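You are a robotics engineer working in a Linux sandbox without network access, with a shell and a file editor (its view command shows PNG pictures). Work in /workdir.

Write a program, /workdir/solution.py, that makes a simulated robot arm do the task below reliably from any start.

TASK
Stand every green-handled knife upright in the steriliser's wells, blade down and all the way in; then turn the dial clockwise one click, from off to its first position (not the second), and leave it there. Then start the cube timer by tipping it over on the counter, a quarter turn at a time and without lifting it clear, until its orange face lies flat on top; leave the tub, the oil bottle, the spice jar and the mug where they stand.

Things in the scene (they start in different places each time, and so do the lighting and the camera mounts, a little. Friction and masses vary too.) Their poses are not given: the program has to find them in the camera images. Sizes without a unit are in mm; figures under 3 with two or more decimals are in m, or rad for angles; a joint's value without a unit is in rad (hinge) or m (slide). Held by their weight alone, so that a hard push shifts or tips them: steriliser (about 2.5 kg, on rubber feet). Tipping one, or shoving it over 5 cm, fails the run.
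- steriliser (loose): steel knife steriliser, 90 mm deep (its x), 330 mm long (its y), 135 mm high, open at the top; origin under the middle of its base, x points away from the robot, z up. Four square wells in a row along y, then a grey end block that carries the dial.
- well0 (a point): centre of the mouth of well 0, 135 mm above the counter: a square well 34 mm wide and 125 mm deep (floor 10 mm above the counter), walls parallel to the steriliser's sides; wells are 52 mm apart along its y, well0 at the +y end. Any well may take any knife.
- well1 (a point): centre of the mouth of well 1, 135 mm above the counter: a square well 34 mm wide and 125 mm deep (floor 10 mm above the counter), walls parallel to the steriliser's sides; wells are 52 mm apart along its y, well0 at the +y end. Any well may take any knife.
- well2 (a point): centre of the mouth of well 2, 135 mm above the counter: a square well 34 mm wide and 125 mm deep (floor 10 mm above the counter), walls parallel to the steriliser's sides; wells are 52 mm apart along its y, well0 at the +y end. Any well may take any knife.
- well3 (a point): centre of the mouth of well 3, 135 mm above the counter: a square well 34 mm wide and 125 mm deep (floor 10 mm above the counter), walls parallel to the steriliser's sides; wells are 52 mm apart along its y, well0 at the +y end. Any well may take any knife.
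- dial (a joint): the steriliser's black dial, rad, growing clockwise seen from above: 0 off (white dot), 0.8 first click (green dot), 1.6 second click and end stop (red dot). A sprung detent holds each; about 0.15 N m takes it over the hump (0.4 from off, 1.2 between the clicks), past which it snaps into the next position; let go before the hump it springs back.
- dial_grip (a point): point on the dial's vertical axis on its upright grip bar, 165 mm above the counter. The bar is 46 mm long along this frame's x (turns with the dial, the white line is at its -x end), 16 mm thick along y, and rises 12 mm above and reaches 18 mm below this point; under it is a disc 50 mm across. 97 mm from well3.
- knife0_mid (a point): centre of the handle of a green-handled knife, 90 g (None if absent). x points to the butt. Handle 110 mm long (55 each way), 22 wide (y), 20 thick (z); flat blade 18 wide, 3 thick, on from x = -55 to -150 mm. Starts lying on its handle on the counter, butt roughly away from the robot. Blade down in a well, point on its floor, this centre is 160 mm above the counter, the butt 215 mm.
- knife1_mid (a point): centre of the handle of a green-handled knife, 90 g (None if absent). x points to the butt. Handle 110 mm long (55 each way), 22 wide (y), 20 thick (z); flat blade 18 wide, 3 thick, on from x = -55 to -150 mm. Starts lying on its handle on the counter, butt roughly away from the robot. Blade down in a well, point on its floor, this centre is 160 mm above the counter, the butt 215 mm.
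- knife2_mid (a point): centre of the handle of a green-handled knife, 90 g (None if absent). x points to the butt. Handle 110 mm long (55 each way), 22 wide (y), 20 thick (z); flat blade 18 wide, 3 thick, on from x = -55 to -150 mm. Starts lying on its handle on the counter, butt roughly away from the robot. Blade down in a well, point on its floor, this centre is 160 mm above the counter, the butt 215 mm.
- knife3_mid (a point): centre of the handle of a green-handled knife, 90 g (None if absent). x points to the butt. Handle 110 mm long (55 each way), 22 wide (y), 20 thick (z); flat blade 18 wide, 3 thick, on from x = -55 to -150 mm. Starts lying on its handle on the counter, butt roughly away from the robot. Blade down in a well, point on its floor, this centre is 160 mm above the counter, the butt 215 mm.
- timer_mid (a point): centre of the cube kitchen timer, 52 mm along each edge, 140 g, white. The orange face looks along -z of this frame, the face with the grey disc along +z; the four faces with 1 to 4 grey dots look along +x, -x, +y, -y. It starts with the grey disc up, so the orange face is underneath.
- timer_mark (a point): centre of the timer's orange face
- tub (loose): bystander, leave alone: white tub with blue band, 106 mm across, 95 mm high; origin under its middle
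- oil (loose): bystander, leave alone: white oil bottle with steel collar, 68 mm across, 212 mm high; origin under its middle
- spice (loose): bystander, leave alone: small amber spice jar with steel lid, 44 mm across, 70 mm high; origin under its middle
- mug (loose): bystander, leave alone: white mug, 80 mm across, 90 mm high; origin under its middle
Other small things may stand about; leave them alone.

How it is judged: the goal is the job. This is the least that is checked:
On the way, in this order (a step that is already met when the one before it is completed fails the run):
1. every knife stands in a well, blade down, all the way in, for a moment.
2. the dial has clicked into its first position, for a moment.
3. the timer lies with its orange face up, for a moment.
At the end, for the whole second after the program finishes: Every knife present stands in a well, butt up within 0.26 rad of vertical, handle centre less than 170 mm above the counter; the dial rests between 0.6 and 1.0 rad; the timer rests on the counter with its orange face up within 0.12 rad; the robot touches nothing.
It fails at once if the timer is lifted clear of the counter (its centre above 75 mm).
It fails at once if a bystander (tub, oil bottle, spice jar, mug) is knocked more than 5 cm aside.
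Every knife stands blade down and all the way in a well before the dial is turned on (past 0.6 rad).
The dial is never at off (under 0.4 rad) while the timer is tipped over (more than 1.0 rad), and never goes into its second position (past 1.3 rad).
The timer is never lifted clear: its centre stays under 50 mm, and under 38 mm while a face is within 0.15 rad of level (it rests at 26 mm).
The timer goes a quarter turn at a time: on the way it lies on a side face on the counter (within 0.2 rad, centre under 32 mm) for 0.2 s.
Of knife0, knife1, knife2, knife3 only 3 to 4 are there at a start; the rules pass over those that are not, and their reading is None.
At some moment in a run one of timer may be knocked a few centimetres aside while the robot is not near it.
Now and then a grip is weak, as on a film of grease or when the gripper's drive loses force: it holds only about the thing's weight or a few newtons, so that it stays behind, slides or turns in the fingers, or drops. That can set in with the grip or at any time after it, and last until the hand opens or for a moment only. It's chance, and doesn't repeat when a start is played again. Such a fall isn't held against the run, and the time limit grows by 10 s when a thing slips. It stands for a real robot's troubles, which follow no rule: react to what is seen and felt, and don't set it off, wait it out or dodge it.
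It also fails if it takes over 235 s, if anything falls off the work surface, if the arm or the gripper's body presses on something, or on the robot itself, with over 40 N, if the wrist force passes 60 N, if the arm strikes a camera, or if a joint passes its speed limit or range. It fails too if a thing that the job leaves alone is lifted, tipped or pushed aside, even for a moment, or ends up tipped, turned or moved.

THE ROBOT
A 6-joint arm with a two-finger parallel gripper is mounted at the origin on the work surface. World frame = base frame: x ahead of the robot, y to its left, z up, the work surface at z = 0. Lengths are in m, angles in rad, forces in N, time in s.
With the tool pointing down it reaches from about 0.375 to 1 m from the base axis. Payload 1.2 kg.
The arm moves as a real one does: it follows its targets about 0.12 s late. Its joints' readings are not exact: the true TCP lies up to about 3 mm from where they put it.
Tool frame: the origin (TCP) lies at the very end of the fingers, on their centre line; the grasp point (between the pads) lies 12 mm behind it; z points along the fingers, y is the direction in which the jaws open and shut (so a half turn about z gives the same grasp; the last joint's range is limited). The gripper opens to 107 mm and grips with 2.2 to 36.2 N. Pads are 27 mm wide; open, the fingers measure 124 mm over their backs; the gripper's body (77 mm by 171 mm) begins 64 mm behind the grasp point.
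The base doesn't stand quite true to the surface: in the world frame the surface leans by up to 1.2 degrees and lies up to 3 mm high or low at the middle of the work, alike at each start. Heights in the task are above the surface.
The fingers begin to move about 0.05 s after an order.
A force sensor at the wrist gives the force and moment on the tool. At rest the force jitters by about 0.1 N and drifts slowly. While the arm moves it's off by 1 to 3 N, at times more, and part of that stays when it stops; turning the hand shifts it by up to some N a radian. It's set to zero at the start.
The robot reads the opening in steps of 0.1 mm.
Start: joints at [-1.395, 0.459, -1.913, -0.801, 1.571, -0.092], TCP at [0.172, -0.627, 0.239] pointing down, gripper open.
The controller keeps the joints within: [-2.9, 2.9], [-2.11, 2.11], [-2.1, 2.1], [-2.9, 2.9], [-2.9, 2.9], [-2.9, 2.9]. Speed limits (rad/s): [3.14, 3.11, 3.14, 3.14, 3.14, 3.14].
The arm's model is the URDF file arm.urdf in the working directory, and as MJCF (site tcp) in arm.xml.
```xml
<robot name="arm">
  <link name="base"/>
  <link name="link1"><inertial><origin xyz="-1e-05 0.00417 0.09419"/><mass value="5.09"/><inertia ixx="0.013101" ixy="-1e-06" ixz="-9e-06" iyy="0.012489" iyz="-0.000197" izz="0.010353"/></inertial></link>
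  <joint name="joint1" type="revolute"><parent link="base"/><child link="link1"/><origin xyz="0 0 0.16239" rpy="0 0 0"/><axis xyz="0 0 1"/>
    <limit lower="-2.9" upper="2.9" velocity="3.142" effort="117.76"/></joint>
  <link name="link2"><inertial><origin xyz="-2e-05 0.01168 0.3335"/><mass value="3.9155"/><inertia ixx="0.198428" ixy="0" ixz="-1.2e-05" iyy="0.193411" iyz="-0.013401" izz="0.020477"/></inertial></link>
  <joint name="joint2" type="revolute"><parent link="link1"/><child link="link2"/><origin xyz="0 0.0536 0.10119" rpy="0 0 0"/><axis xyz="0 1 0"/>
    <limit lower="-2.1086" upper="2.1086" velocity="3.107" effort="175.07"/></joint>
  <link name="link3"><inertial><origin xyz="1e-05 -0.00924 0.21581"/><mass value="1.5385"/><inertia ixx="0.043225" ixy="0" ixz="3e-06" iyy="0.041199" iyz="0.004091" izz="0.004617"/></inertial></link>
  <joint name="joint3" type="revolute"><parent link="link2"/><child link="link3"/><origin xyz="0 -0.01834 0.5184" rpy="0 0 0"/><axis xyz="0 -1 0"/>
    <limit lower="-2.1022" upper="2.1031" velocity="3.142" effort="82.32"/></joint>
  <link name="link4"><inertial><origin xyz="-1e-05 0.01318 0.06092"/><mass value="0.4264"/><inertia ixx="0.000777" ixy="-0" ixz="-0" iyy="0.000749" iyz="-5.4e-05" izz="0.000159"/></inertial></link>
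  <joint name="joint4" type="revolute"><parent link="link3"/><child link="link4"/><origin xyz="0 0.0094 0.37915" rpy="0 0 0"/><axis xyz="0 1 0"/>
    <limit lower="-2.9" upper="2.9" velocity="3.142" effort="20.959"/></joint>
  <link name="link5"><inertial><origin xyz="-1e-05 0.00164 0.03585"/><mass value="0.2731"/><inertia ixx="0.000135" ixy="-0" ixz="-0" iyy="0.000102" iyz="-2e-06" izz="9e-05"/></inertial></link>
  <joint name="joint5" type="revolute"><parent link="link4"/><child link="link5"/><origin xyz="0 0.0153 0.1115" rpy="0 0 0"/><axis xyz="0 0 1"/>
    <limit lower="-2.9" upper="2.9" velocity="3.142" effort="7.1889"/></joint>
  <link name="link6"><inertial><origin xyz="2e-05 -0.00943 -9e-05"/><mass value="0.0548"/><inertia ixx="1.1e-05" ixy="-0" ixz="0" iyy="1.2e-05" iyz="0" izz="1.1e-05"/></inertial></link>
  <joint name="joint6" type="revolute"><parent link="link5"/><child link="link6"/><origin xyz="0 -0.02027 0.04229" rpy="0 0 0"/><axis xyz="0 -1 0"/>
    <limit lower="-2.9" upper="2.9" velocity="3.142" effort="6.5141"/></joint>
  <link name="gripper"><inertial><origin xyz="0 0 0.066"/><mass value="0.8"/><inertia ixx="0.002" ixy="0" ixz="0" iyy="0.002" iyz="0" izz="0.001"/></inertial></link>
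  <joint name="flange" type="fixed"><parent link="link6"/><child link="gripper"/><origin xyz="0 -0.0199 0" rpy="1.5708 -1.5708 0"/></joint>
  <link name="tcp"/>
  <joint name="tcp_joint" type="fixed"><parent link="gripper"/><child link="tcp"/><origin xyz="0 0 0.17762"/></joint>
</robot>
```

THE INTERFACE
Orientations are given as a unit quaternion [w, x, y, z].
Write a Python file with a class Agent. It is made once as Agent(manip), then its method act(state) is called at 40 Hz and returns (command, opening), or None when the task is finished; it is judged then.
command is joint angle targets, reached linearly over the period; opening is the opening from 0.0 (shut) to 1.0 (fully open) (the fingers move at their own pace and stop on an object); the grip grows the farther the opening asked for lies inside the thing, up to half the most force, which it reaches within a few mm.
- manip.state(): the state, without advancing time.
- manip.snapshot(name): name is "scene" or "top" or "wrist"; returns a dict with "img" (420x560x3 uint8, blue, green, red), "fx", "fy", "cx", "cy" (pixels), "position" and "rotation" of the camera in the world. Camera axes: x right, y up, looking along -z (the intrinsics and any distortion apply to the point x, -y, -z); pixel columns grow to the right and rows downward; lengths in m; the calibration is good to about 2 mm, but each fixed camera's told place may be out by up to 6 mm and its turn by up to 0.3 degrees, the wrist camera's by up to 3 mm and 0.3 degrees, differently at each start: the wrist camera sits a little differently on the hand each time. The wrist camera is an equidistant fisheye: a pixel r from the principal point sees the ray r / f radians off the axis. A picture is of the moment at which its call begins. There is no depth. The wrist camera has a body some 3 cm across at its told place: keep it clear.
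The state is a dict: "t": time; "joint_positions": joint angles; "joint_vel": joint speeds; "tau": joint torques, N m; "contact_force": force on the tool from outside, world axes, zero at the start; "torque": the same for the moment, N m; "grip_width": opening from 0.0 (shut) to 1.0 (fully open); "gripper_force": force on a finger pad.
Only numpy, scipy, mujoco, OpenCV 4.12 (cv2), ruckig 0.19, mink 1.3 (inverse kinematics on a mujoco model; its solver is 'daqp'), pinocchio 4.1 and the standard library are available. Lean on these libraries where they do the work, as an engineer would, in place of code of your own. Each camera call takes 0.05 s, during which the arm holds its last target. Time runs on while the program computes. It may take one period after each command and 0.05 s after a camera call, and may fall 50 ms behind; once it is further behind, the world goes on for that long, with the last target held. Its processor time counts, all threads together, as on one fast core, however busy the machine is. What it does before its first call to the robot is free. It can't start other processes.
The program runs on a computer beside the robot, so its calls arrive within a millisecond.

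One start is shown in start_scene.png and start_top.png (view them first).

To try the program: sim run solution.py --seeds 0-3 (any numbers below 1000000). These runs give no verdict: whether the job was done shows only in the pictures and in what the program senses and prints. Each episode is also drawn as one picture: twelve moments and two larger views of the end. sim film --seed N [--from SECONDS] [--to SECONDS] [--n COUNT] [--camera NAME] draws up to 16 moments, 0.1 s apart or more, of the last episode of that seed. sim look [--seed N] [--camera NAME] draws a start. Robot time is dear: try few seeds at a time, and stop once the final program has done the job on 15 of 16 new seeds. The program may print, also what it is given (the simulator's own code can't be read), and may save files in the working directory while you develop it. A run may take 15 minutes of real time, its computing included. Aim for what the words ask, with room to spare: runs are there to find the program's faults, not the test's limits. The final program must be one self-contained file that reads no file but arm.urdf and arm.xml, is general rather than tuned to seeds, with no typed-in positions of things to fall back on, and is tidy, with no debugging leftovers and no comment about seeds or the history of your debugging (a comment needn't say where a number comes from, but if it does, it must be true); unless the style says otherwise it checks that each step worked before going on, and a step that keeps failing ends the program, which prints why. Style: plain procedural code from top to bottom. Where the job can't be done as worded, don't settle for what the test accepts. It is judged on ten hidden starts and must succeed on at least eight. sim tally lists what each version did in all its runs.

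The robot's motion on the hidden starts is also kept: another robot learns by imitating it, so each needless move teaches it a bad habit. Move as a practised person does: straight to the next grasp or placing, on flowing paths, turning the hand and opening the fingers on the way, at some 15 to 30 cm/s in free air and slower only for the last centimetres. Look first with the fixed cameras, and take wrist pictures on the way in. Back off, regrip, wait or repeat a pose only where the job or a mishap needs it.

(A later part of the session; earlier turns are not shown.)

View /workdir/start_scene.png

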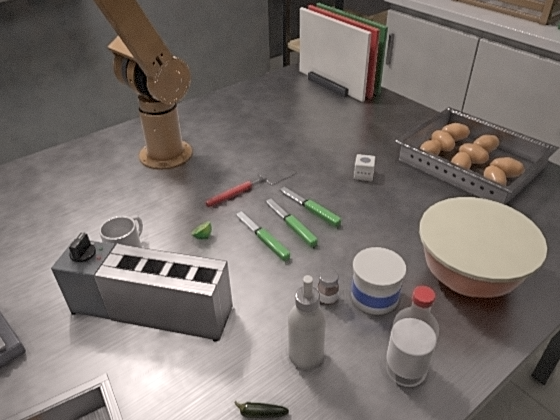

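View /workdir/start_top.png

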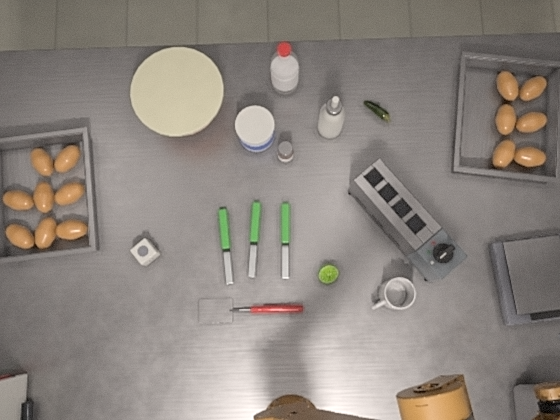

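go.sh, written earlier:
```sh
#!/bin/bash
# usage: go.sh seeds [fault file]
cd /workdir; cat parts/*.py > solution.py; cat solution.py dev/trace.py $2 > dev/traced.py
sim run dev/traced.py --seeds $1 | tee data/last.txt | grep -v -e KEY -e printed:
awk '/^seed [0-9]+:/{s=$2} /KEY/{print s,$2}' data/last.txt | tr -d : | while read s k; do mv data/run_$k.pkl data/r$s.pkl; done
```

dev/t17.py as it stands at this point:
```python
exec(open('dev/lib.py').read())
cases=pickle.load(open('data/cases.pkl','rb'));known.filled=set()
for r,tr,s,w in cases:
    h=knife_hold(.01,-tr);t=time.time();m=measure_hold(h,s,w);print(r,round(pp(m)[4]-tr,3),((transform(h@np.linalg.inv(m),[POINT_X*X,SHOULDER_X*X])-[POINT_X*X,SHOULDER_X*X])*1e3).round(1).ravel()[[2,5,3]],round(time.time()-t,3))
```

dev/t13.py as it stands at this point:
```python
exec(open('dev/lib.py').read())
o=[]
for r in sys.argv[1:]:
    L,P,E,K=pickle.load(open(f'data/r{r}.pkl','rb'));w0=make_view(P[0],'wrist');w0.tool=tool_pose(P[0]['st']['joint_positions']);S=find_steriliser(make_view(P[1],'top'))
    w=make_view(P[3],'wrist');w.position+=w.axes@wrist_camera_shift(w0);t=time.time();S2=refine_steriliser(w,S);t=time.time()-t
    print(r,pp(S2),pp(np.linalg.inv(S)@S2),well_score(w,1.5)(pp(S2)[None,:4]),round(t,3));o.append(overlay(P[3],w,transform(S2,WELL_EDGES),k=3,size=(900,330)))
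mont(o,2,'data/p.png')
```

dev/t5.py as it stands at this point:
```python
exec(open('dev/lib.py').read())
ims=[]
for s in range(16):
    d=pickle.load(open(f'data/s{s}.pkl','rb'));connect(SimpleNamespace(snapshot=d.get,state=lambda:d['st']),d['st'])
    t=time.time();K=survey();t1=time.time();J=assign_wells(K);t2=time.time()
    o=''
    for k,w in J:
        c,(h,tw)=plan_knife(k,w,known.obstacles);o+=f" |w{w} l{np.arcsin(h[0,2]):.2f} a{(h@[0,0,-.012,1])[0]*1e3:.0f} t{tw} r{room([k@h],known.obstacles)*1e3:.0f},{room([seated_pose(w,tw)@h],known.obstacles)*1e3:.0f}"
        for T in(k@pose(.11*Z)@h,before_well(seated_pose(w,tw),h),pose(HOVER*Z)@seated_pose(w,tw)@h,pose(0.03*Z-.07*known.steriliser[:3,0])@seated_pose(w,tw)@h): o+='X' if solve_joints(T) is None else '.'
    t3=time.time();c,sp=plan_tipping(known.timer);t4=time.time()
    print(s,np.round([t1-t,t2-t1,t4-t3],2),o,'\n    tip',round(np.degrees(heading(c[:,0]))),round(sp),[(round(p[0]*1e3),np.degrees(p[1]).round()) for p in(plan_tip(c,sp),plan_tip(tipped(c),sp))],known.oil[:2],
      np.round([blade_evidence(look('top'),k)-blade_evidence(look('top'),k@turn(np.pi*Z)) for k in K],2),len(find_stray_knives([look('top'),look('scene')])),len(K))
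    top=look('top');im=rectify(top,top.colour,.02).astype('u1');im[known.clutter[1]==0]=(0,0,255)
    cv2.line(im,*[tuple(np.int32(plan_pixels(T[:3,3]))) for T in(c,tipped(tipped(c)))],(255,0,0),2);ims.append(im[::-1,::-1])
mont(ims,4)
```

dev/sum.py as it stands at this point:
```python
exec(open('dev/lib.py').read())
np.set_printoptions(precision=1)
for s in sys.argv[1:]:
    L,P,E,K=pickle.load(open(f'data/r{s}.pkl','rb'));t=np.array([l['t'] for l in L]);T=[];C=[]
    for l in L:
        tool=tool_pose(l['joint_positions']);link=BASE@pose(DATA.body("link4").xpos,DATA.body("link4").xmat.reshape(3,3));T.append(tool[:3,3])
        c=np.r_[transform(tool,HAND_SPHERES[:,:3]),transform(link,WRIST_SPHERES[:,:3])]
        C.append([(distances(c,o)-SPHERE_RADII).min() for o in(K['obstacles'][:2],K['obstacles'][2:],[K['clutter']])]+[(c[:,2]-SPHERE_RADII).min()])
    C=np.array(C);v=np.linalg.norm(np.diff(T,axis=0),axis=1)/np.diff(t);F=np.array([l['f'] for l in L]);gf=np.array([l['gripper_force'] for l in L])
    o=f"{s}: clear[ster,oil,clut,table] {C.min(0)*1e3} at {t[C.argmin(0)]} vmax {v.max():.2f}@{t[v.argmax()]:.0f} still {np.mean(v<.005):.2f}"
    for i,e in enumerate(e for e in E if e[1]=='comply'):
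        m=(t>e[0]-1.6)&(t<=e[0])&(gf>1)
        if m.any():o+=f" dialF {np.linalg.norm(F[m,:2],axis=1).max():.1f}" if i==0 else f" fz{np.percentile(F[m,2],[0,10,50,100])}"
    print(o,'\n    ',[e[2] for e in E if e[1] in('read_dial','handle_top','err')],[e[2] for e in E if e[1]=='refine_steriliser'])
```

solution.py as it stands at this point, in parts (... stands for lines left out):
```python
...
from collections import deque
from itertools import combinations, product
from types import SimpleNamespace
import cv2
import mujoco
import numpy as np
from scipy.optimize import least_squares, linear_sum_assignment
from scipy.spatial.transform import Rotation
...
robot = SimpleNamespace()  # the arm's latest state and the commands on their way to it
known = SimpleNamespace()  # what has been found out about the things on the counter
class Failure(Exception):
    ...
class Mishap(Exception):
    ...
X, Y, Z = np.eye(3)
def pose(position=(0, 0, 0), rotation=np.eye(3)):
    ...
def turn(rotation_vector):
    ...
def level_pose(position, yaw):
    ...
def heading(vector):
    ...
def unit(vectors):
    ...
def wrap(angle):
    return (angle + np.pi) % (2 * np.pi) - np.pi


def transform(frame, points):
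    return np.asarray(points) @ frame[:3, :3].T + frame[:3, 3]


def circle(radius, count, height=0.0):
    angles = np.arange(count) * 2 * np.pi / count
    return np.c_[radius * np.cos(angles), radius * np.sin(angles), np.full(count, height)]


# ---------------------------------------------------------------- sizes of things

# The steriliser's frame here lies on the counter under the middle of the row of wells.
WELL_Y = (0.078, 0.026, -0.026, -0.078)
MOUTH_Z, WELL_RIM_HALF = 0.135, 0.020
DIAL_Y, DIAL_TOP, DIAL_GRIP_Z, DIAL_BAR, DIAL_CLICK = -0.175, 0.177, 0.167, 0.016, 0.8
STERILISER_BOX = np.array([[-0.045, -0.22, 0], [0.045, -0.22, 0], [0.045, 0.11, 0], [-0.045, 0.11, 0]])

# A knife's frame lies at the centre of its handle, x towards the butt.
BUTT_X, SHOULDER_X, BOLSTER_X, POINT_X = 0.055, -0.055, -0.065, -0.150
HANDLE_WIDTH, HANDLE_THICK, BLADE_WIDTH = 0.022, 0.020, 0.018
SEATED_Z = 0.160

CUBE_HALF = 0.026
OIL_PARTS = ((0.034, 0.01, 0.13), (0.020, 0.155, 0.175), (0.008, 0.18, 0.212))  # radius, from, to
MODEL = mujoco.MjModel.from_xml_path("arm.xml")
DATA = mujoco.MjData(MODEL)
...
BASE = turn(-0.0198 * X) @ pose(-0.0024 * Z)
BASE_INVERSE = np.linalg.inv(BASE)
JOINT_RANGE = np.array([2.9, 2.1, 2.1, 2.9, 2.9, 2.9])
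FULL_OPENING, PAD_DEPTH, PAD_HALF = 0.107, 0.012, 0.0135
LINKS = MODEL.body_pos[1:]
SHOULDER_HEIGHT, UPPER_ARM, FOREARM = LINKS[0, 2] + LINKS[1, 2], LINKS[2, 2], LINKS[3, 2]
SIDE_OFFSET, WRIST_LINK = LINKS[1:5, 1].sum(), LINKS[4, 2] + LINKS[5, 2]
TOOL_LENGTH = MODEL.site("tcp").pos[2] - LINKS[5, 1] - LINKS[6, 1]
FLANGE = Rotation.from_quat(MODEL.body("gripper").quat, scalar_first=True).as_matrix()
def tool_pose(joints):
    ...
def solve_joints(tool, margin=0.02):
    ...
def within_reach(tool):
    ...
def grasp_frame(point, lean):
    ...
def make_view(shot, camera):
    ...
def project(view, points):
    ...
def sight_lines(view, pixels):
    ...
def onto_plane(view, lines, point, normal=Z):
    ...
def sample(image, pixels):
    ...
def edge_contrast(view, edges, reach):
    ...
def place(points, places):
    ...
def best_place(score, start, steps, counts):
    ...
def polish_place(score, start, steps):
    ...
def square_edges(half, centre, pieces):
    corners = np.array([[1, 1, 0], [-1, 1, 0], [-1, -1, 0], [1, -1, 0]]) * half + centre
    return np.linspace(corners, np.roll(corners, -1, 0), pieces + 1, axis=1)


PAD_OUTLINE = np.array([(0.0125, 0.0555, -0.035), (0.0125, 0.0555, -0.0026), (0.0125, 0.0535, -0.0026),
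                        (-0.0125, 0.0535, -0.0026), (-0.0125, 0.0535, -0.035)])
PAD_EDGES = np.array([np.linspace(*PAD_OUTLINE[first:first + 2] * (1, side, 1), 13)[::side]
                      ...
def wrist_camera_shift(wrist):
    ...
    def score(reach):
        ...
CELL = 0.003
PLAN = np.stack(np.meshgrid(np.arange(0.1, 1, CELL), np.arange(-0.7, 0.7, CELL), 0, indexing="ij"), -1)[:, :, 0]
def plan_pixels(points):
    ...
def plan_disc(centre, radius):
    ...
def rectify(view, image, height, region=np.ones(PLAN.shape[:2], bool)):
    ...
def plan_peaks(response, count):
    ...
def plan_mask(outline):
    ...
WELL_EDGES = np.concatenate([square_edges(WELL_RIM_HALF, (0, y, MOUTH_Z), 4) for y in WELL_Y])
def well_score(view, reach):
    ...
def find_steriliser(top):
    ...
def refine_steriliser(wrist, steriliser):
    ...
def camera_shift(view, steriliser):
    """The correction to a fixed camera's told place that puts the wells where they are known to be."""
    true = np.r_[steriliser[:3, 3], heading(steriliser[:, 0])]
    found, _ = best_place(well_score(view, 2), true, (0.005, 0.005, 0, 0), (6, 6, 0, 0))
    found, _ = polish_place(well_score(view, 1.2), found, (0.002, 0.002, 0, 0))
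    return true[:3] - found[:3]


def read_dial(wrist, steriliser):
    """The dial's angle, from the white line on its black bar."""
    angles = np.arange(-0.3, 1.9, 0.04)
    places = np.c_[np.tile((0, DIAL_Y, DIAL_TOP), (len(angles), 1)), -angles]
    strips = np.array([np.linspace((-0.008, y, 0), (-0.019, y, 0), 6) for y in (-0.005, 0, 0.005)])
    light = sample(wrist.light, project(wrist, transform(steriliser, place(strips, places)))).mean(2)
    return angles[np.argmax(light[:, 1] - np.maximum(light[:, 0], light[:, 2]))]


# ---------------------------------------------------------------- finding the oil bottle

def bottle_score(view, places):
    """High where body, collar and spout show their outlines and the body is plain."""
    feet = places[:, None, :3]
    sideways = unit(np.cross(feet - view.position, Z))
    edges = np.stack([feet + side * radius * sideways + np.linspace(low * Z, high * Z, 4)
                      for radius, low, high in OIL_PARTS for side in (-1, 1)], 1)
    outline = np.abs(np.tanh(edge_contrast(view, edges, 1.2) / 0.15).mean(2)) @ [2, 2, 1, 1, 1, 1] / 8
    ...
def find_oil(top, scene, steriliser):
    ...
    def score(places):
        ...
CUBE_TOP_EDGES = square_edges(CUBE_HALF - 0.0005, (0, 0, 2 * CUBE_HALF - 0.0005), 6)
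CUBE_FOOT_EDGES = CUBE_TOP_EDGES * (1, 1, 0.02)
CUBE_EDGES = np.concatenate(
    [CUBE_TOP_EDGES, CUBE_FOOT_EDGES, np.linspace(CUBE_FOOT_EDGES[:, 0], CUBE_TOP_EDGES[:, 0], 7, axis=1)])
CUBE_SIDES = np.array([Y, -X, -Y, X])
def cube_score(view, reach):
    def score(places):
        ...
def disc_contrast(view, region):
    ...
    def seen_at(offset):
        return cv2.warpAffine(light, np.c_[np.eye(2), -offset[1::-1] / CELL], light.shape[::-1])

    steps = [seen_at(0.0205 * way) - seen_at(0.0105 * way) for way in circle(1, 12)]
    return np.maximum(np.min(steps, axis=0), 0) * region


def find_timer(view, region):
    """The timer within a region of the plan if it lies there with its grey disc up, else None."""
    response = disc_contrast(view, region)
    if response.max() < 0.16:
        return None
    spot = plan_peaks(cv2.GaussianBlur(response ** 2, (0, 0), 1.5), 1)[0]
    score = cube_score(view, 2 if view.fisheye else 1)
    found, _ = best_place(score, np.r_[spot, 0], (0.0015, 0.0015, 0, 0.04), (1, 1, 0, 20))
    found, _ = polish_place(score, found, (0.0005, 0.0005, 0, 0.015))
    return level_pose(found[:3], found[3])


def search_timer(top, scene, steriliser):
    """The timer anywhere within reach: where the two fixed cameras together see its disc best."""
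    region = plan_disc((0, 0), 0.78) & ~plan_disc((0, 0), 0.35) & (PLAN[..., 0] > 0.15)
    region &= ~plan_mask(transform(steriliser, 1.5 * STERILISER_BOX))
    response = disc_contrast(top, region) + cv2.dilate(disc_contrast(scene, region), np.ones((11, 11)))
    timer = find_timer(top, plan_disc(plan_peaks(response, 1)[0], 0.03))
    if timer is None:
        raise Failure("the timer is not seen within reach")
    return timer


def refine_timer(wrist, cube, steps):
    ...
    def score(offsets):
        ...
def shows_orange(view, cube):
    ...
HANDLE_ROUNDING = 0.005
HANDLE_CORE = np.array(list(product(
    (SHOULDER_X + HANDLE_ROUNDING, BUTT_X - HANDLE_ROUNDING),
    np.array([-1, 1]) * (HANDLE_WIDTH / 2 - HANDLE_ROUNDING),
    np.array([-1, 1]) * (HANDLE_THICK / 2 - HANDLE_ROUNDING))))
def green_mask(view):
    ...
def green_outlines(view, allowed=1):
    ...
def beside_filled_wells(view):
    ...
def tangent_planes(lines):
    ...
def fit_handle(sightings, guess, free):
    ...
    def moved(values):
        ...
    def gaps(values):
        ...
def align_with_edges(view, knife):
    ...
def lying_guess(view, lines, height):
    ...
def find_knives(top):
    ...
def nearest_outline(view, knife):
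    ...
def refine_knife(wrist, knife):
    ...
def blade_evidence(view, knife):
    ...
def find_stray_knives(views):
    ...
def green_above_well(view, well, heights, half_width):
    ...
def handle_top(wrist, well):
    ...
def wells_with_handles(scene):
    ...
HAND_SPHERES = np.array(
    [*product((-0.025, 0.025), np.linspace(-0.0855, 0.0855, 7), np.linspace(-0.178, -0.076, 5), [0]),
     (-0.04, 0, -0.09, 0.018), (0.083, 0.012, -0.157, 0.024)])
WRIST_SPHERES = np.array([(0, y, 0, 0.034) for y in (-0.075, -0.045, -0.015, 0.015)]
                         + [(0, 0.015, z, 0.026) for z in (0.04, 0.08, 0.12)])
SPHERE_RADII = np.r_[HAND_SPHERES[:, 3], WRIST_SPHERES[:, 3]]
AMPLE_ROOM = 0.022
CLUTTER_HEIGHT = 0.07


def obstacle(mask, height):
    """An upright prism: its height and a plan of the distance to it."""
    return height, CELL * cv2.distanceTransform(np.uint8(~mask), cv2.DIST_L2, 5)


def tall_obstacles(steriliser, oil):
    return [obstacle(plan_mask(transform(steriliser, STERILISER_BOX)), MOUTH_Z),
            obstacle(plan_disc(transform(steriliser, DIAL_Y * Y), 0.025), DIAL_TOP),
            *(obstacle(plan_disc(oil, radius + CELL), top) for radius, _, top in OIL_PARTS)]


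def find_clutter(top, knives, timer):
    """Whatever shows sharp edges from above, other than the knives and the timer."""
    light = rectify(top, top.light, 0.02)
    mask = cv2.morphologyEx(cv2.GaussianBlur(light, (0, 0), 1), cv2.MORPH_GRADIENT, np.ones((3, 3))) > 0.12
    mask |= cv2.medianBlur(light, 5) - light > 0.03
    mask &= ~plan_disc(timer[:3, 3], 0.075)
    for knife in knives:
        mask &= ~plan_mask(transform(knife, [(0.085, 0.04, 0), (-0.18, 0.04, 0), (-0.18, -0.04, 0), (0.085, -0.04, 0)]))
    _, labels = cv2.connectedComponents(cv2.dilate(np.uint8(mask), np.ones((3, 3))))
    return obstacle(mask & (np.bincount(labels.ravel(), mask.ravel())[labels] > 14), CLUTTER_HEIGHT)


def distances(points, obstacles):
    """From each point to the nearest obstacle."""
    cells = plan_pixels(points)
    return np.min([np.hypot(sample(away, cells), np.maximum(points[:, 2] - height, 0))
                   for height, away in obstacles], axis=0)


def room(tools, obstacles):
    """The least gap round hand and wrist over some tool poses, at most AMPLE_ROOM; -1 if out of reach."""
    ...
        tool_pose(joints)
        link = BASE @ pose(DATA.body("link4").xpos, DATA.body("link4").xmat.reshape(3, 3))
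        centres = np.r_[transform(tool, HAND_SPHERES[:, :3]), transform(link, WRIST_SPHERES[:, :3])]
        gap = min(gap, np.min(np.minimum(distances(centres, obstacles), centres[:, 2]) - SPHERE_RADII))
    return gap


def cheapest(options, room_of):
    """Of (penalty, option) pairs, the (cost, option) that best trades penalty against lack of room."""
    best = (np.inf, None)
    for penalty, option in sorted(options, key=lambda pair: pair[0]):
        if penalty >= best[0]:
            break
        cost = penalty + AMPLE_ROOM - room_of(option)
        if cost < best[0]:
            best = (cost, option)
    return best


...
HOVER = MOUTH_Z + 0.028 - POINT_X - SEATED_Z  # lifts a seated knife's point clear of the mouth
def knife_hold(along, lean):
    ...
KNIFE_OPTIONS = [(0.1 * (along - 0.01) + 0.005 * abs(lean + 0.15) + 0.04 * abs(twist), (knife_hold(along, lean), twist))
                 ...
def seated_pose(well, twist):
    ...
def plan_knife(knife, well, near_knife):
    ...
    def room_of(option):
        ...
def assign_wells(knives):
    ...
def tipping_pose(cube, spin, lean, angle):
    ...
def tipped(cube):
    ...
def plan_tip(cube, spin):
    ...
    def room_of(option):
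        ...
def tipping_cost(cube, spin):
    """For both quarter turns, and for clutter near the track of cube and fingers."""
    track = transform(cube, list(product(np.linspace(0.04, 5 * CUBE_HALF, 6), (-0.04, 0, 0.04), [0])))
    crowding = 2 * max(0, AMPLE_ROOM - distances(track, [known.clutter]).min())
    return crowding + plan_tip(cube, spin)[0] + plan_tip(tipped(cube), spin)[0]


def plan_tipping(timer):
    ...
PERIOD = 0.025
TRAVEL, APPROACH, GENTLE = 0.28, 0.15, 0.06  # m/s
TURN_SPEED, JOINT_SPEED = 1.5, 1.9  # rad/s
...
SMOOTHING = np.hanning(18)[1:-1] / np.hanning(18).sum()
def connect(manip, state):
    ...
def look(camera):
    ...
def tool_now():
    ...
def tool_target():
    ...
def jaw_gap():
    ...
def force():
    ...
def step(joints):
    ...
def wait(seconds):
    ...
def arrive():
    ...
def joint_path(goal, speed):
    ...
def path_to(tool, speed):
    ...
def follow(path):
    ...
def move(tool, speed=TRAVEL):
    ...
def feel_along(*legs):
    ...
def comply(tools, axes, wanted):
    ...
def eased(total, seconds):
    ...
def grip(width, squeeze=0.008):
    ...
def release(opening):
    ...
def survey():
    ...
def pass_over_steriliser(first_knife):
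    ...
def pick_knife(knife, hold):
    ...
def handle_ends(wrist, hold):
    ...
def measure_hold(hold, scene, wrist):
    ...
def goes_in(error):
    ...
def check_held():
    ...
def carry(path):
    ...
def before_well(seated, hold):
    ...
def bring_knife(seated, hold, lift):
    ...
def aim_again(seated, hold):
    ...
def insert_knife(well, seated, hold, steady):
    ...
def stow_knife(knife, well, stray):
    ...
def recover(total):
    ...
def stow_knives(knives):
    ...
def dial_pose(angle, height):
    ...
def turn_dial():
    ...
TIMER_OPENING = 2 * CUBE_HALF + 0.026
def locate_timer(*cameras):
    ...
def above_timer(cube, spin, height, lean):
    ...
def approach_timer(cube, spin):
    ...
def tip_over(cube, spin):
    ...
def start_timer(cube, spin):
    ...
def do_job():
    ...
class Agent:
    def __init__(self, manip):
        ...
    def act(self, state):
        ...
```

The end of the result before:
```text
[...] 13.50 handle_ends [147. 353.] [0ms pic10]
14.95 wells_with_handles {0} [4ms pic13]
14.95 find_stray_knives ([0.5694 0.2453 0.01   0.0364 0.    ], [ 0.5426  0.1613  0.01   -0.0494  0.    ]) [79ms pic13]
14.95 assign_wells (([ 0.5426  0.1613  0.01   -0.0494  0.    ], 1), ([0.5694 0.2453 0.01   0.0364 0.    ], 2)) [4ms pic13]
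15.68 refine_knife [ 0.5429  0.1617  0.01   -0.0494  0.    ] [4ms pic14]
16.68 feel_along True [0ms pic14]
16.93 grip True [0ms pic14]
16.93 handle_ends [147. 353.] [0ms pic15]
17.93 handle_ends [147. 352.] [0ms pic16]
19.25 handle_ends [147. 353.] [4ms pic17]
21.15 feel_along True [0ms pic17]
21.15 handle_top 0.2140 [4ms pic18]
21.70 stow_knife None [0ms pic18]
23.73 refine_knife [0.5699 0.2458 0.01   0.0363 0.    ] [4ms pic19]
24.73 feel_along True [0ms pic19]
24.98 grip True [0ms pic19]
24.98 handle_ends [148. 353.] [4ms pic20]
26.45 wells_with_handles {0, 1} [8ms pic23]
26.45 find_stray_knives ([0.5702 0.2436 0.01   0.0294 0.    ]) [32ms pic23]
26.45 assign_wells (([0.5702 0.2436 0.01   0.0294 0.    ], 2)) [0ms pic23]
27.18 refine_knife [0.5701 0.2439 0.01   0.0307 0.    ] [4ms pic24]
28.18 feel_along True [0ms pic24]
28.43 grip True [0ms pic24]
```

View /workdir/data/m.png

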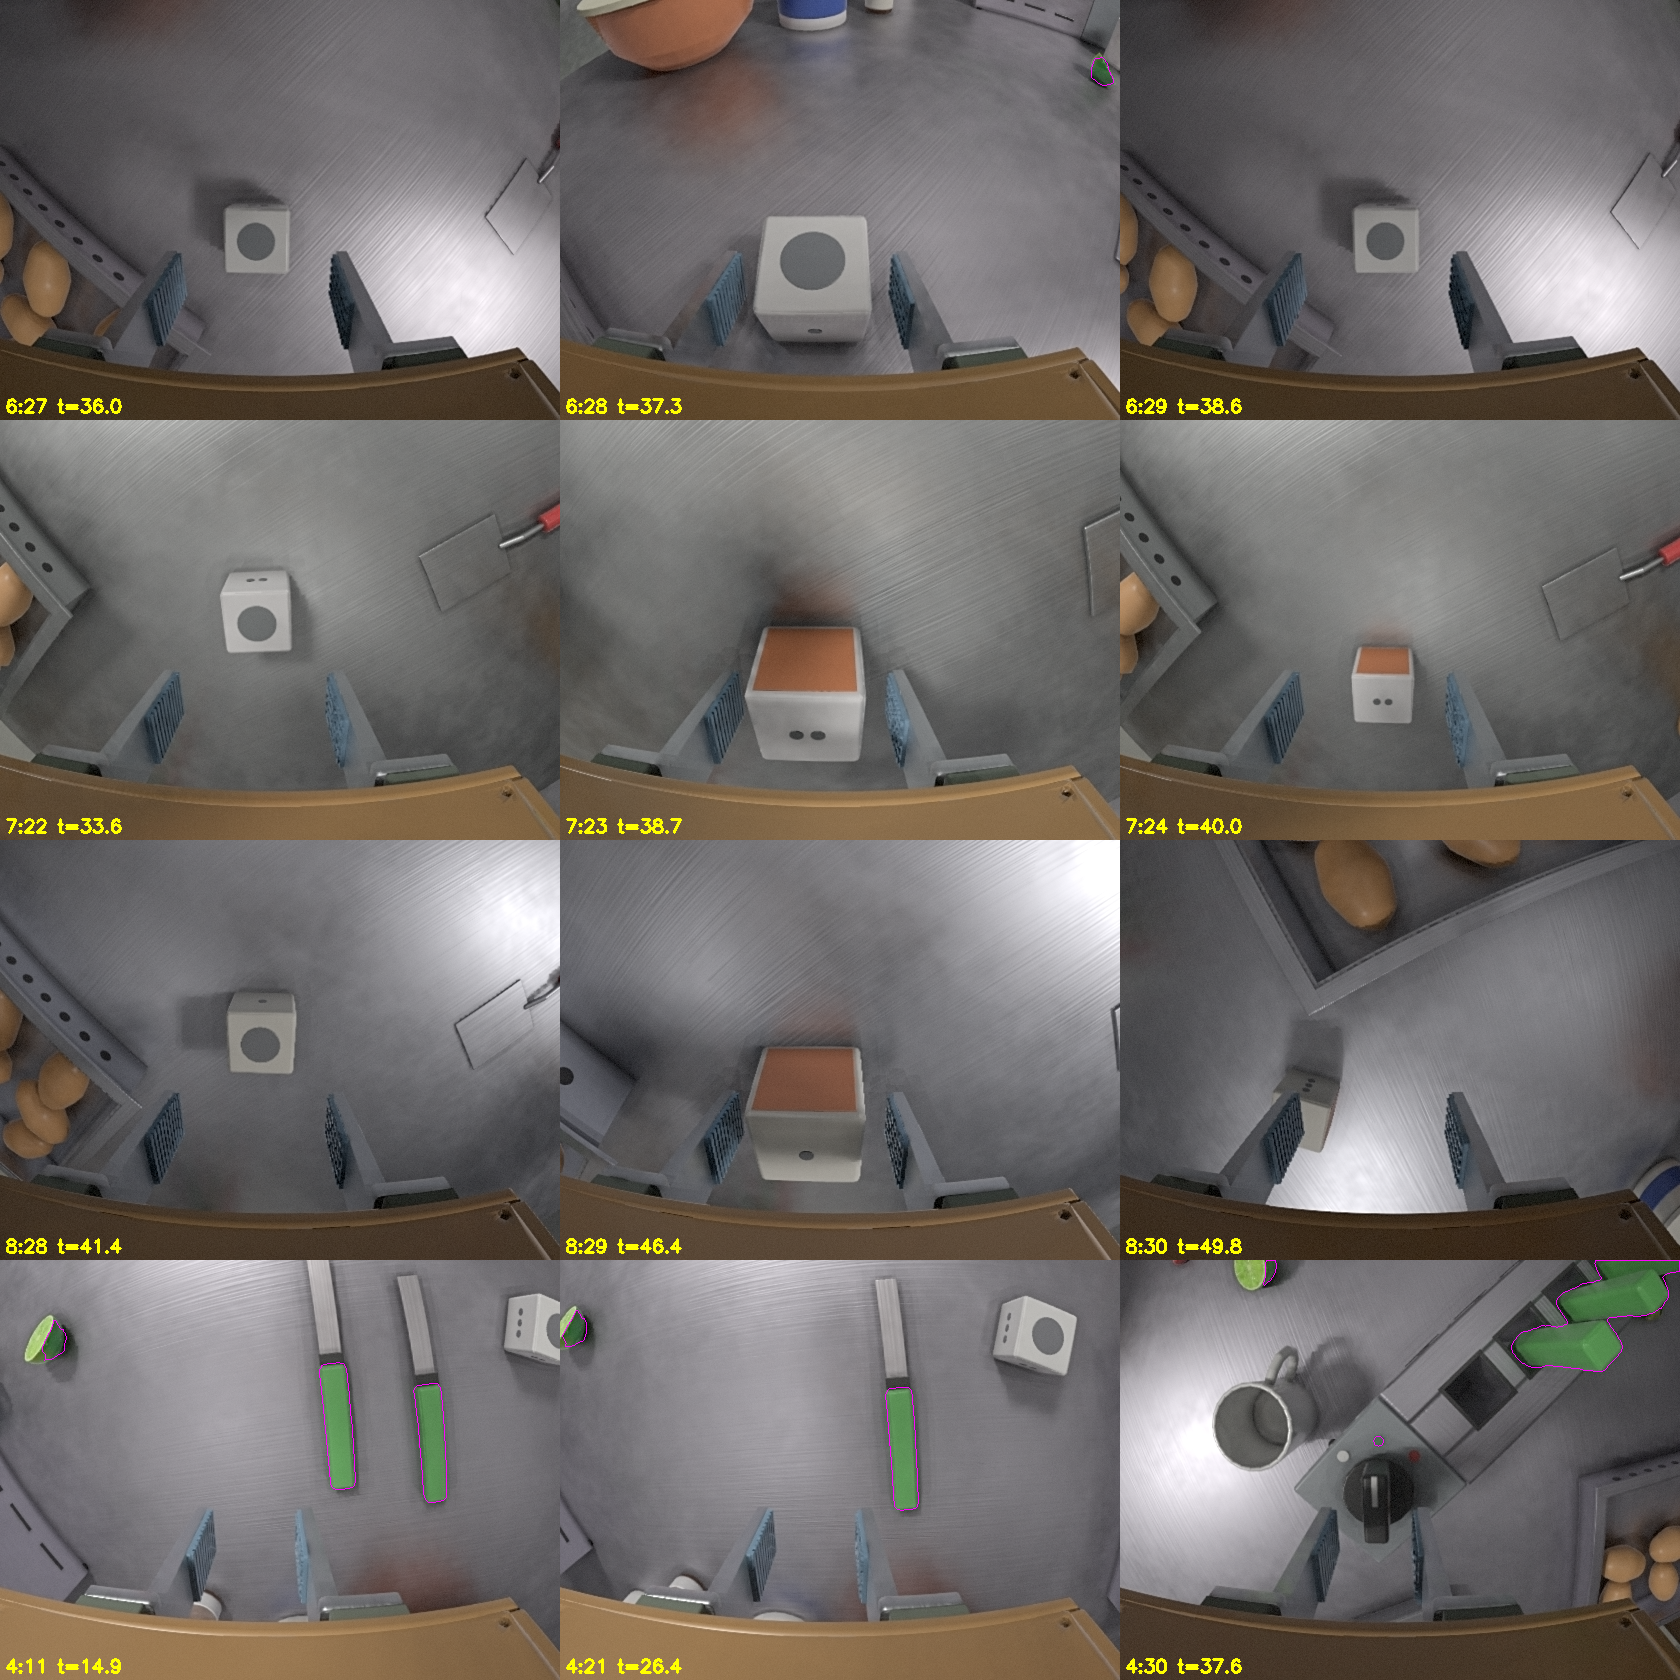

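```bash
cd /workdir; cat > dev/t18.py <<'E'
exec(open('dev/lib.py').read())
def lk(c): robot.manip=SimpleNamespace(state=lambda:c['st'],snapshot=lambda n:c);return look(c['name'])
for r in sys.argv[1:]:
    L,P,E,K=pickle.load(open(f'data/r{r}.pkl','rb'));vars(known).update(K);tipped_=False;o=r;c=None
    for n,e in enumerate(E):
        if e[1]=='comply' and E[n-1][1]=='grip':tipped_=True;o+='  || after tip:'
        if e[1]=='read_dial':o+=' dial %.2f'%read_dial(lk(P[e[4]]),known.steriliser)
        if e[1]=='find_timer' and e[0]>1:
            v=lk(P[e[4]]);c=np.array(e[2][1:-1].split()[:3],float) if c is None else c;reg=plan_disc(c,.12);T=find_timer(v,reg)
            o+=f" {v.camera[0]}:"+('-' if T is None else '%.2f/%.2f'%(disc_contrast(v,reg).max(),cube_score(v,2 if v.fisheye else 1)(pp(T)[None,:4])[0]))
    print(o)
L,P,E,K=pickle.load(open(f'data/rG6.pkl','rb'));l=[l for l in L if l['t']>37.06][0];c=transform(tool_pose(l['joint_positions']),HAND_SPHERES[:,:3]);print(c[(c[:,1]>.48)&(c[:,2]<.1)],l['f'])
E
python dev/t18.py G6 G7 G8 D 0 1 3 4 5
```

```text
G6 dial 0.70 t:0.37/0.88 w:0.42/0.85 w:0.39/0.84 w:0.44/0.79  || after tip: w:-  || after tip:
G7 dial 0.78 t:0.41/0.87 w:0.42/0.87  || after tip: w:0.18/0.14 w:- w:- s:- t:0.16/0.27 w:- w:- s:- t:- w:- w:- s:- t:- w:- w:- s:- t:- w:- w:- s:- t:-
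G8 dial 0.74 t:0.35/0.87 w:0.42/0.93  || after tip: w:0.18/0.18 w:- w:- s:- t:- w:- w:- s:- t:0.19/0.42 w:- w:- s:- t:- w:- w:- s:- t:- w:- w:- s:- t:-
D dial 0.74 t:0.31/0.76 w:0.44/0.92 w:0.36/0.82 t:0.19/0.48 s:0.36/0.85 w:0.43/0.90 w:0.35/0.83 t:0.20/0.52 s:0.36/0.85
0 dial 0.74 t:0.44/0.78 w:0.38/0.65 w:0.41/0.86  || after tip: w:-  || after tip:
1 dial 0.70 t:0.32/0.89 w:0.39/0.88  || after tip: w:-  || after tip:
3 dial 0.74 t:0.33/0.62 w:0.36/0.82 w:0.35/0.74  || after tip: w:-  || after tip:
4 dial 0.66 t:0.43/0.91 w:0.45/0.83  || after tip: w:-  || after tip:
5 dial 0.70 t:0.39/0.89 w:0.34/0.84  || after tip: w:-  || after tip:
[[0.475  0.5622 0.0954]
 [0.4886 0.5467 0.0804]
 [0.5022 0.5311 0.0654]
 [0.5157 0.5156 0.0504]
 [0.4535 0.5435 0.0954]
 [0.4671 0.5279 0.0804]
 [0.4807 0.5124 0.0654]
 [0.4943 0.4968 0.0504]
 [0.4321 0.5248 0.0954]
 [0.4456 0.5092 0.0804]
 [0.4592 0.4937 0.0654]
 [0.4106 0.506  0.0954]
 [0.4242 0.4905 0.0804]
 [0.3891 0.4873 0.0953]
 [0.535  0.4935 0.0909]] [-5.3036 -1.5801 22.2738]
```

```bash
cd /workdir; python - <<'E'
exec(open('dev/ed.py').read())
sub('b','''    if response.max() < 0.16:
        return None
''','')
sub('b','''    found, _ = polish_place(score, found, (0.0005, 0.0005, 0, 0.015))
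    return level_pose(found[:3], found[3])''','''    found, edges = polish_place(score, found, (0.0005, 0.0005, 0, 0.015))
    return level_pose(found[:3], found[3]) if response.max() * edges > least else None''')
sub('b','def find_timer(view, region):','def find_timer(view, region, least=0.13):')
sub('b','plan_peaks(response, 1)[0], 0.03))','plan_peaks(response, 1)[0], 0.03), least=0.04)')
span('b','def read_dial','# ------','''def read_dial(wrist, steriliser):
    """The dial's angle, from the white line on its black bar."""
    strips = np.array([np.linspace((-0.003, y, 0), (-0.021, y, 0), 8) for y in (-0.004, 0, 0.004)])

    def score(places):
        left, line, right = sample(wrist.light, project(wrist, transform(steriliser, place(strips, places)))).mean(2).T
        return line - np.maximum(left, right)

    found, _ = best_place(score, (0, DIAL_Y, DIAL_TOP, -DIAL_CLICK), (0.0015, 0.0015, 0, 0.05), (3, 3, 0, 20))
    return -found[3]


''')
sub('c','''    """From each point to the nearest obstacle."""
    cells = plan_pixels(points)
    return np.min([np.hypot(sample(away, cells), np.maximum(points[:, 2] - height, 0))
                   for height, away in obstacles], axis=0)''','''    """From each point to the nearest obstacle; negative inside one."""
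    nearest = np.inf
    for height, away in obstacles:
        beside, above = sample(away, plan_pixels(points)), points[:, 2] - height
        nearest = np.minimum(nearest, np.where(beside > 0, np.hypot(beside, np.maximum(above, 0)), above))
    return nearest''')
sub('c','''def cheapest(''','''def tightness(gap):
    """The cost of a gap: nothing when it is ample, and steep below a centimetre."""
    return max(AMPLE_ROOM - gap, 0) + 10 * max(0.01 - gap, 0)


def cheapest(''')
sub('c','cost = penalty + AMPLE_ROOM - room_of(option)','cost = penalty + tightness(room_of(option))')
sub('c','''    crowding = 2 * max(0, AMPLE_ROOM - distances(track, [known.clutter]).min())''','''    crowding = tightness(distances(track, [known.clutter]).min())''')
E
python dev/t18.py G6 G7 G8 D 0 1 3 4 5;  python dev/t5.py | grep -c tip
cat > dev/t19.py <<'E'
exec(open('dev/lib.py').read())
rng=np.random.default_rng(0);A=[]
for s in(2,3,5,13):
    d=pickle.load(open(f'data/s{s}.pkl','rb'));connect(SimpleNamespace(snapshot=d.get,state=lambda:d['st']),d['st']);survey()
    for n in range(50):
        a=rng.uniform(0,6.28);p=np.r_[rng.uniform(.42,.52),rng.uniform(.35,.39),0]+rng.uniform(0,.06)*np.array([np.cos(a),np.sin(a),0])
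        c,sp=plan_tipping(level_pose(p,rng.uniform(0,1.57)));row=[s,*p[:2],np.degrees(heading(c[:,0])),sp];bad=0
        for k,cc in enumerate((c,tipped(c))):
            cost,(l,an)=plan_tip(cc,sp);row+=[np.degrees(an),1e3*room([tipping_pose(cc,sp,l,x) for x in np.linspace(0,an,7)],[known.clutter])]
            if k==0:
                robot.targets.append(solve_joints(dial_pose(.8,.255)));Q=[]
                for T in(above_timer(c,sp,.13,.1),above_timer(c,sp,.07,l/2),tipping_pose(c,sp,l,0)):q=path_to(T,.28);Q+=list(q);robot.targets.append(q[-1]);bad+=len(Q)>len(q) and np.ptp(np.array(q)[:,5])>2
                robot.targets.append(solve_joints(tipping_pose(c,sp,l,an)))
            else:
                q=path_to(tipping_pose(cc,sp,l,0),.28);Q+=list(q);bad+=np.ptp(np.array(q)[:,5])>2;robot.targets.append(solve_joints(tipping_pose(cc,sp,l,an)));q=path_to(above_timer(tipped(cc),sp,.1,-.3),.2);Q+=list(q);bad+=np.ptp(np.array(q)[:,5])>2
        g=min(r for r in(room([tool_pose(q)],[known.clutter]+known.obstacles) for q in Q[::2]) if r>-1)
        A.append(row+[g*1e3,bad,1e3*tipping_cost(c,sp)])
A=np.array(A);np.set_printoptions(precision=2);print(A[np.argsort(-A[:,-1])[:12]]);print(A[np.argsort(A[:,9])[:5]],A[:,10].sum(),np.unique(A[:,[5,7]].round(),return_counts=True))
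E
python dev/t19.py
```

```text
G6 dial 0.80 t:0.37/0.88 w:0.42/0.85 w:0.39/0.84 w:0.44/0.79  || after tip: w:-  || after tip:
G7 dial 0.75 t:0.41/0.87 w:0.42/0.87  || after tip: w:- w:- w:- s:- t:- w:- w:- s:- t:- w:- w:- s:- t:- w:- w:- s:- t:- w:- w:- s:- t:-
G8 dial 0.75 t:0.35/0.87 w:0.42/0.93  || after tip: w:- w:- w:- s:- t:- w:- w:- s:- t:- w:- w:- s:- t:- w:- w:- s:- t:- w:- w:- s:- t:-
D dial 0.85 t:0.31/0.76 w:0.44/0.92 w:0.36/0.82 t:- s:0.36/0.85 w:0.43/0.90 w:0.35/0.83 t:- s:0.36/0.85
0 dial 0.75 t:0.44/0.78 w:0.38/0.65 w:0.41/0.86  || after tip: w:-  || after tip:
1 dial 0.80 t:0.32/0.89 w:0.39/0.88  || after tip: w:-  || after tip:
3 dial 0.75 t:0.33/0.62 w:0.36/0.82 w:0.35/0.74  || after tip: w:-  || after tip:
4 dial 0.75 t:0.43/0.91 w:0.45/0.83  || after tip: w:-  || after tip:
5 dial 0.85 t:0.39/0.89 w:0.34/0.84  || after tip: w:-  || after tip:
[[0.475  0.5622 0.0954]
 [0.4886 0.5467 0.0804]
 [0.5022 0.5311 0.0654]
 [0.5157 0.5156 0.0504]
 [0.4535 0.5435 0.0954]
 [0.4671 0.5279 0.0804]
 [0.4807 0.5124 0.0654]
 [0.4943 0.4968 0.0504]
 [0.4321 0.5248 0.0954]
 [0.4456 0.5092 0.0804]
 [0.4592 0.4937 0.0654]
 [0.4106 0.506  0.0954]
 [0.4242 0.4905 0.0804]
 [0.3891 0.4873 0.0953]
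 [0.535  0.4935 0.0909]] [-5.3036 -1.5801 22.2738]
16
[[   5.      0.54    0.41 -134.12    3.14   58.     20.89   58.     -4.8    -4.55    0.    199.88]
 [   5.      0.5     0.4  -128.89    3.14   58.     12.15   58.     -3.08   13.29    0.    189.36]
 [   3.      0.47    0.4  -127.07    3.14   58.      8.48   58.      4.62   10.45    0.    123.13]
 [   3.      0.43    0.4   144.94    0.     88.     17.14   78.     15.38   15.38    0.     74.84]
 [   3.      0.46    0.38  -37.25    0.     58.      8.25   58.     10.78   11.46    0.     65.19]
 [   3.      0.42    0.42  -46.32    0.     58.     16.32   58.     15.35   16.32    0.     35.65]
 [   2.      0.43    0.42 -138.62    3.14   58.     17.36   58.     16.21   17.36    0.     33.75]
 [   5.      0.49    0.43 -141.43    3.14   58.     16.58   58.     17.83   16.58    0.     33.26]
 [   2.      0.45    0.44  -57.81    0.     58.     21.58   58.     15.35   17.43    0.     30.74]
 [   2.      0.48    0.42 -127.98    3.14   58.     16.65   58.     21.51   22.      0.     29.51]
 [   2.      0.51    0.39 -141.98    3.14   58.     22.     58.     17.49   20.89    0.     28.17]
 [  13.      0.5     0.38  -51.41    3.14   58.     16.16   68.     22.     16.16    0.     25.21]]
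[[   5.      0.54    0.41 -134.12    3.14   58.     20.89   58.     -4.8    -4.55    0.    199.88]
 [   2.      0.43    0.39  141.97    0.     88.     22.     88.      6.11    9.18    0.      6.63]
 [   3.      0.47    0.4  -127.07    3.14   58.      8.48   58.      4.62   10.45    0.    123.13]
 [   3.      0.46    0.38  -37.25    0.     58.      8.25   58.     10.78   11.46    0.     65.19]
 [   3.      0.41    0.39  128.12    0.     88.     12.51   88.     22.     11.62    0.     12.74]] 0.0 (array([58., 68., 78., 88.]), array([ 53, 102, 111, 134]))
```

```bash
cd /workdir; python - <<'E'
exec(open('dev/ed.py').read())
span('c','def find_clutter','def distances','''def find_clutter(top, knives, timer):
    """Whatever else shows from above: bold edges count as things that stand up, faint lines as flat ones."""
    light = rectify(top, top.light, 0.02)
    bold = cv2.morphologyEx(cv2.GaussianBlur(light, (0, 0), 1), cv2.MORPH_GRADIENT, np.ones((3, 3))) > 0.12
    faint = cv2.medianBlur(light, 5) - light > 0.03
    elsewhere = ~plan_disc(timer[:3, 3], 0.075)
    for knife in knives:
        elsewhere &= ~plan_mask(transform(knife, rectangle(POINT_X - 0.03, BUTT_X + 0.03, -0.04, 0.04)))
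    clutter = []
    for mask, height in ((bold & elsewhere, 0.07), (faint & elsewhere, 0.01)):
        _, labels = cv2.connectedComponents(cv2.dilate(np.uint8(mask), np.ones((3, 3))))
        clutter.append(obstacle(mask & (np.bincount(labels.ravel(), mask.ravel())[labels] > 14), height))
    return clutter


''')
sub('c','CLUTTER_HEIGHT = 0.07\n','')
sub('a','''def circle(''','''def rectangle(x_from, x_to, y_from, y_to):
    return np.array([(x_to, y_to, 0), (x_from, y_to, 0), (x_from, y_from, 0), (x_to, y_from, 0)])


def circle(''')
sub('a','np.array([[-0.045, -0.22, 0], [0.045, -0.22, 0], [0.045, 0.11, 0], [-0.045, 0.11, 0]])','rectangle(-0.045, 0.045, -0.22, 0.11)')
sub('b','np.array([[1, 1, 0], [-1, 1, 0], [-1, -1, 0], [1, -1, 0]]) * half + centre','rectangle(-half, half, -half, half) + centre')
E
sed -i 's/\[known.clutter\]/known.clutter/g' parts/*.py dev/t19.py; sed -i "s/\[K\['clutter'\]\]/K['clutter']/" dev/sum.py; sed -i 's/known.clutter\[1\]==0/known.clutter[0][1]==0/' dev/t5.py; python dev/t19.py
cat > dev/f_drop.py <<'E'
_F=SimpleNamespace(n=0,until=-1,armed=False)
_ZS=[.09,None,.2,None,.29,None]
def _fault(st,r):
    z=tool_now()[2,3];held=st['gripper_force']>5 and .018<jaw_gap()<.026
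    if held and z<.03 and not _F.armed:_F.armed=True;_F.z=_ZS[_F.n] if _F.n<len(_ZS) else None;_F.n+=1
    if _F.armed and not held and robot.opening>.03:_F.armed=False
    if _F.armed and _F.z and z>_F.z:_F.z=None;_F.until=st['t']+.3;print('INJECT drop',round(st['t'],1),tool_now()[:3,3])
    return (r[0],.3) if st['t']<_F.until else r
_pt=plan_tip
def plan_tip(c,s):
    k,(l,a)=_pt(c,s);return k,(l,np.radians(52))
E
dev/go.sh 7,8,9 dev/f_drop.py; python dev/sum.py 7 8 9
```

```text
[[   3.      0.42    0.42  -46.32    0.     58.     17.04   58.     15.35   17.04    0.     34.93]
 [   2.      0.43    0.42 -138.62    3.14   58.     17.36   58.     16.21   17.36    0.     33.75]
 [   5.      0.49    0.43 -141.43    3.14   58.     16.58   58.     19.9    16.58    0.     31.19]
 [   2.      0.45    0.44  -57.81    0.     58.     21.58   58.     15.35   17.43    0.     30.74]
 [   2.      0.48    0.42 -127.98    3.14   58.     16.65   58.     22.     22.      0.     29.02]
 [   2.      0.51    0.39 -141.98    3.14   58.     22.     58.     18.54   20.89    0.     27.12]
 [   5.      0.54    0.41 -134.12    3.14   58.     20.89   58.     22.     20.89    0.     25.12]
 [   2.      0.43    0.43  135.94    3.14   88.      5.06   68.     15.7    15.7     0.     24.53]
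 [   3.      0.51    0.38 -144.31    3.14   58.     21.58   58.     22.     22.      0.     24.09]
 [  13.      0.46    0.42 -146.96    3.14   58.     21.58   58.     22.     21.58    0.     24.09]
 [   3.      0.47    0.4  -127.07    3.14   58.     21.58   58.     22.     21.58    0.     24.09]
 [   2.      0.45    0.41 -146.77    3.14   58.     21.58   58.     22.     22.      0.     24.09]]
[[  2.     0.43   0.39 141.97   0.    88.    22.    88.     6.11   9.18   0.     6.63]
 [  3.     0.41   0.39 128.12   0.    88.    12.51  88.    22.    11.62   0.    12.74]
 [ 13.     0.5    0.36 149.21   0.    78.     6.67  88.    22.    11.86   0.     9.6 ]
 [  3.     0.43   0.35 137.79   3.14  88.    10.48  88.    20.54  13.76   0.     5.59]
 [  3.     0.47   0.37 160.99   0.    78.    13.58  88.    15.75  15.14   0.    11.94]] 0.0 (array([58., 68., 78., 88.]), array([ 52,  98, 113, 137]))
seed 7: stopped at 27.72 s: the arm or the gripper's body pressed on something with over 40 N (gripper body/arm wrist3 on steriliser_c0) (27.72 s, 0.55 s of it while the program computed)
  peaks (forces smoothed over 0.04 s; joint_speed as a share of its limit): {'wrist_N': 40.46, 'joint_speed': 0.68}
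    INJECT drop 6.9 [ 0.5579 -0.0225  0.094 ]
    the knife slipped out of the hand; looking again
    INJECT drop 20.0 [ 0.5723 -0.0645  0.2003]
    the knife slipped out of the hand; looking again
    the fingers met something on the way down to the knife; looking again
seed 8: stopped at 29.97 s: the arm or the gripper's body pressed on something with over 40 N (gripper body/arm wrist3 on steriliser_c0) (29.97 s, 0.68 s of it while the program computed)
  peaks (forces smoothed over 0.04 s; joint_speed as a share of its limit): {'wrist_N': 40.88, 'joint_speed': 0.6}
    INJECT drop 6.8 [ 0.5768 -0.0319  0.0964]
    the knife slipped out of the hand; looking again
    INJECT drop 22.6 [ 0.5409 -0.032   0.2045]
    the knife slipped out of the hand; looking again
    the fingers met something on the way down to the knife; looking again
seed 9: ran (79.01 s, 0.96 s of it while the program computed)
  peaks (forces smoothed over 0.04 s; joint_speed as a share of its limit): {'wrist_N': 2.18, 'joint_speed': 0.69}
    INJECT drop 7.0 [ 0.577  -0.0255  0.095 ]
    the knife slipped out of the hand; looking again
    INJECT drop 20.0 [ 0.5556 -0.0801  0.2038]
    the knife slipped out of the hand; looking again
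    the knife is not where it was seen; looking again
    INJECT drop 44.7 [ 0.5331 -0.1725  0.2907]
    the knife moved in the hand or met the rim; aiming again
    the knife slipped out of the hand; looking again
    the knife is not where it was seen; looking again
    the knife is not where it was seen; looking again
    stopped: a knife that fell cannot be found
seed 7 drawn, picture: /workdir/pics/film_38_7.png
seed 8 drawn, picture: /workdir/pics/film_38_8.png
seed 9 drawn, picture: /workdir/pics/film_38_9.png
3 run
Traceback (most recent call last):
  File "/workdir/dev/sum.py", line 8, in <module>
    C.append([(distances(c,o)-SPHERE_RADII).min() for o in(K['obstacles'][:2],K['obstacles'][2:],K['clutter'])]+[(c[:,2]-SPHERE_RADII).min()])
               ~~~~~~~~~^^^^^
  File "<string>", line 639, in distances
TypeError: cannot unpack non-iterable float object
```

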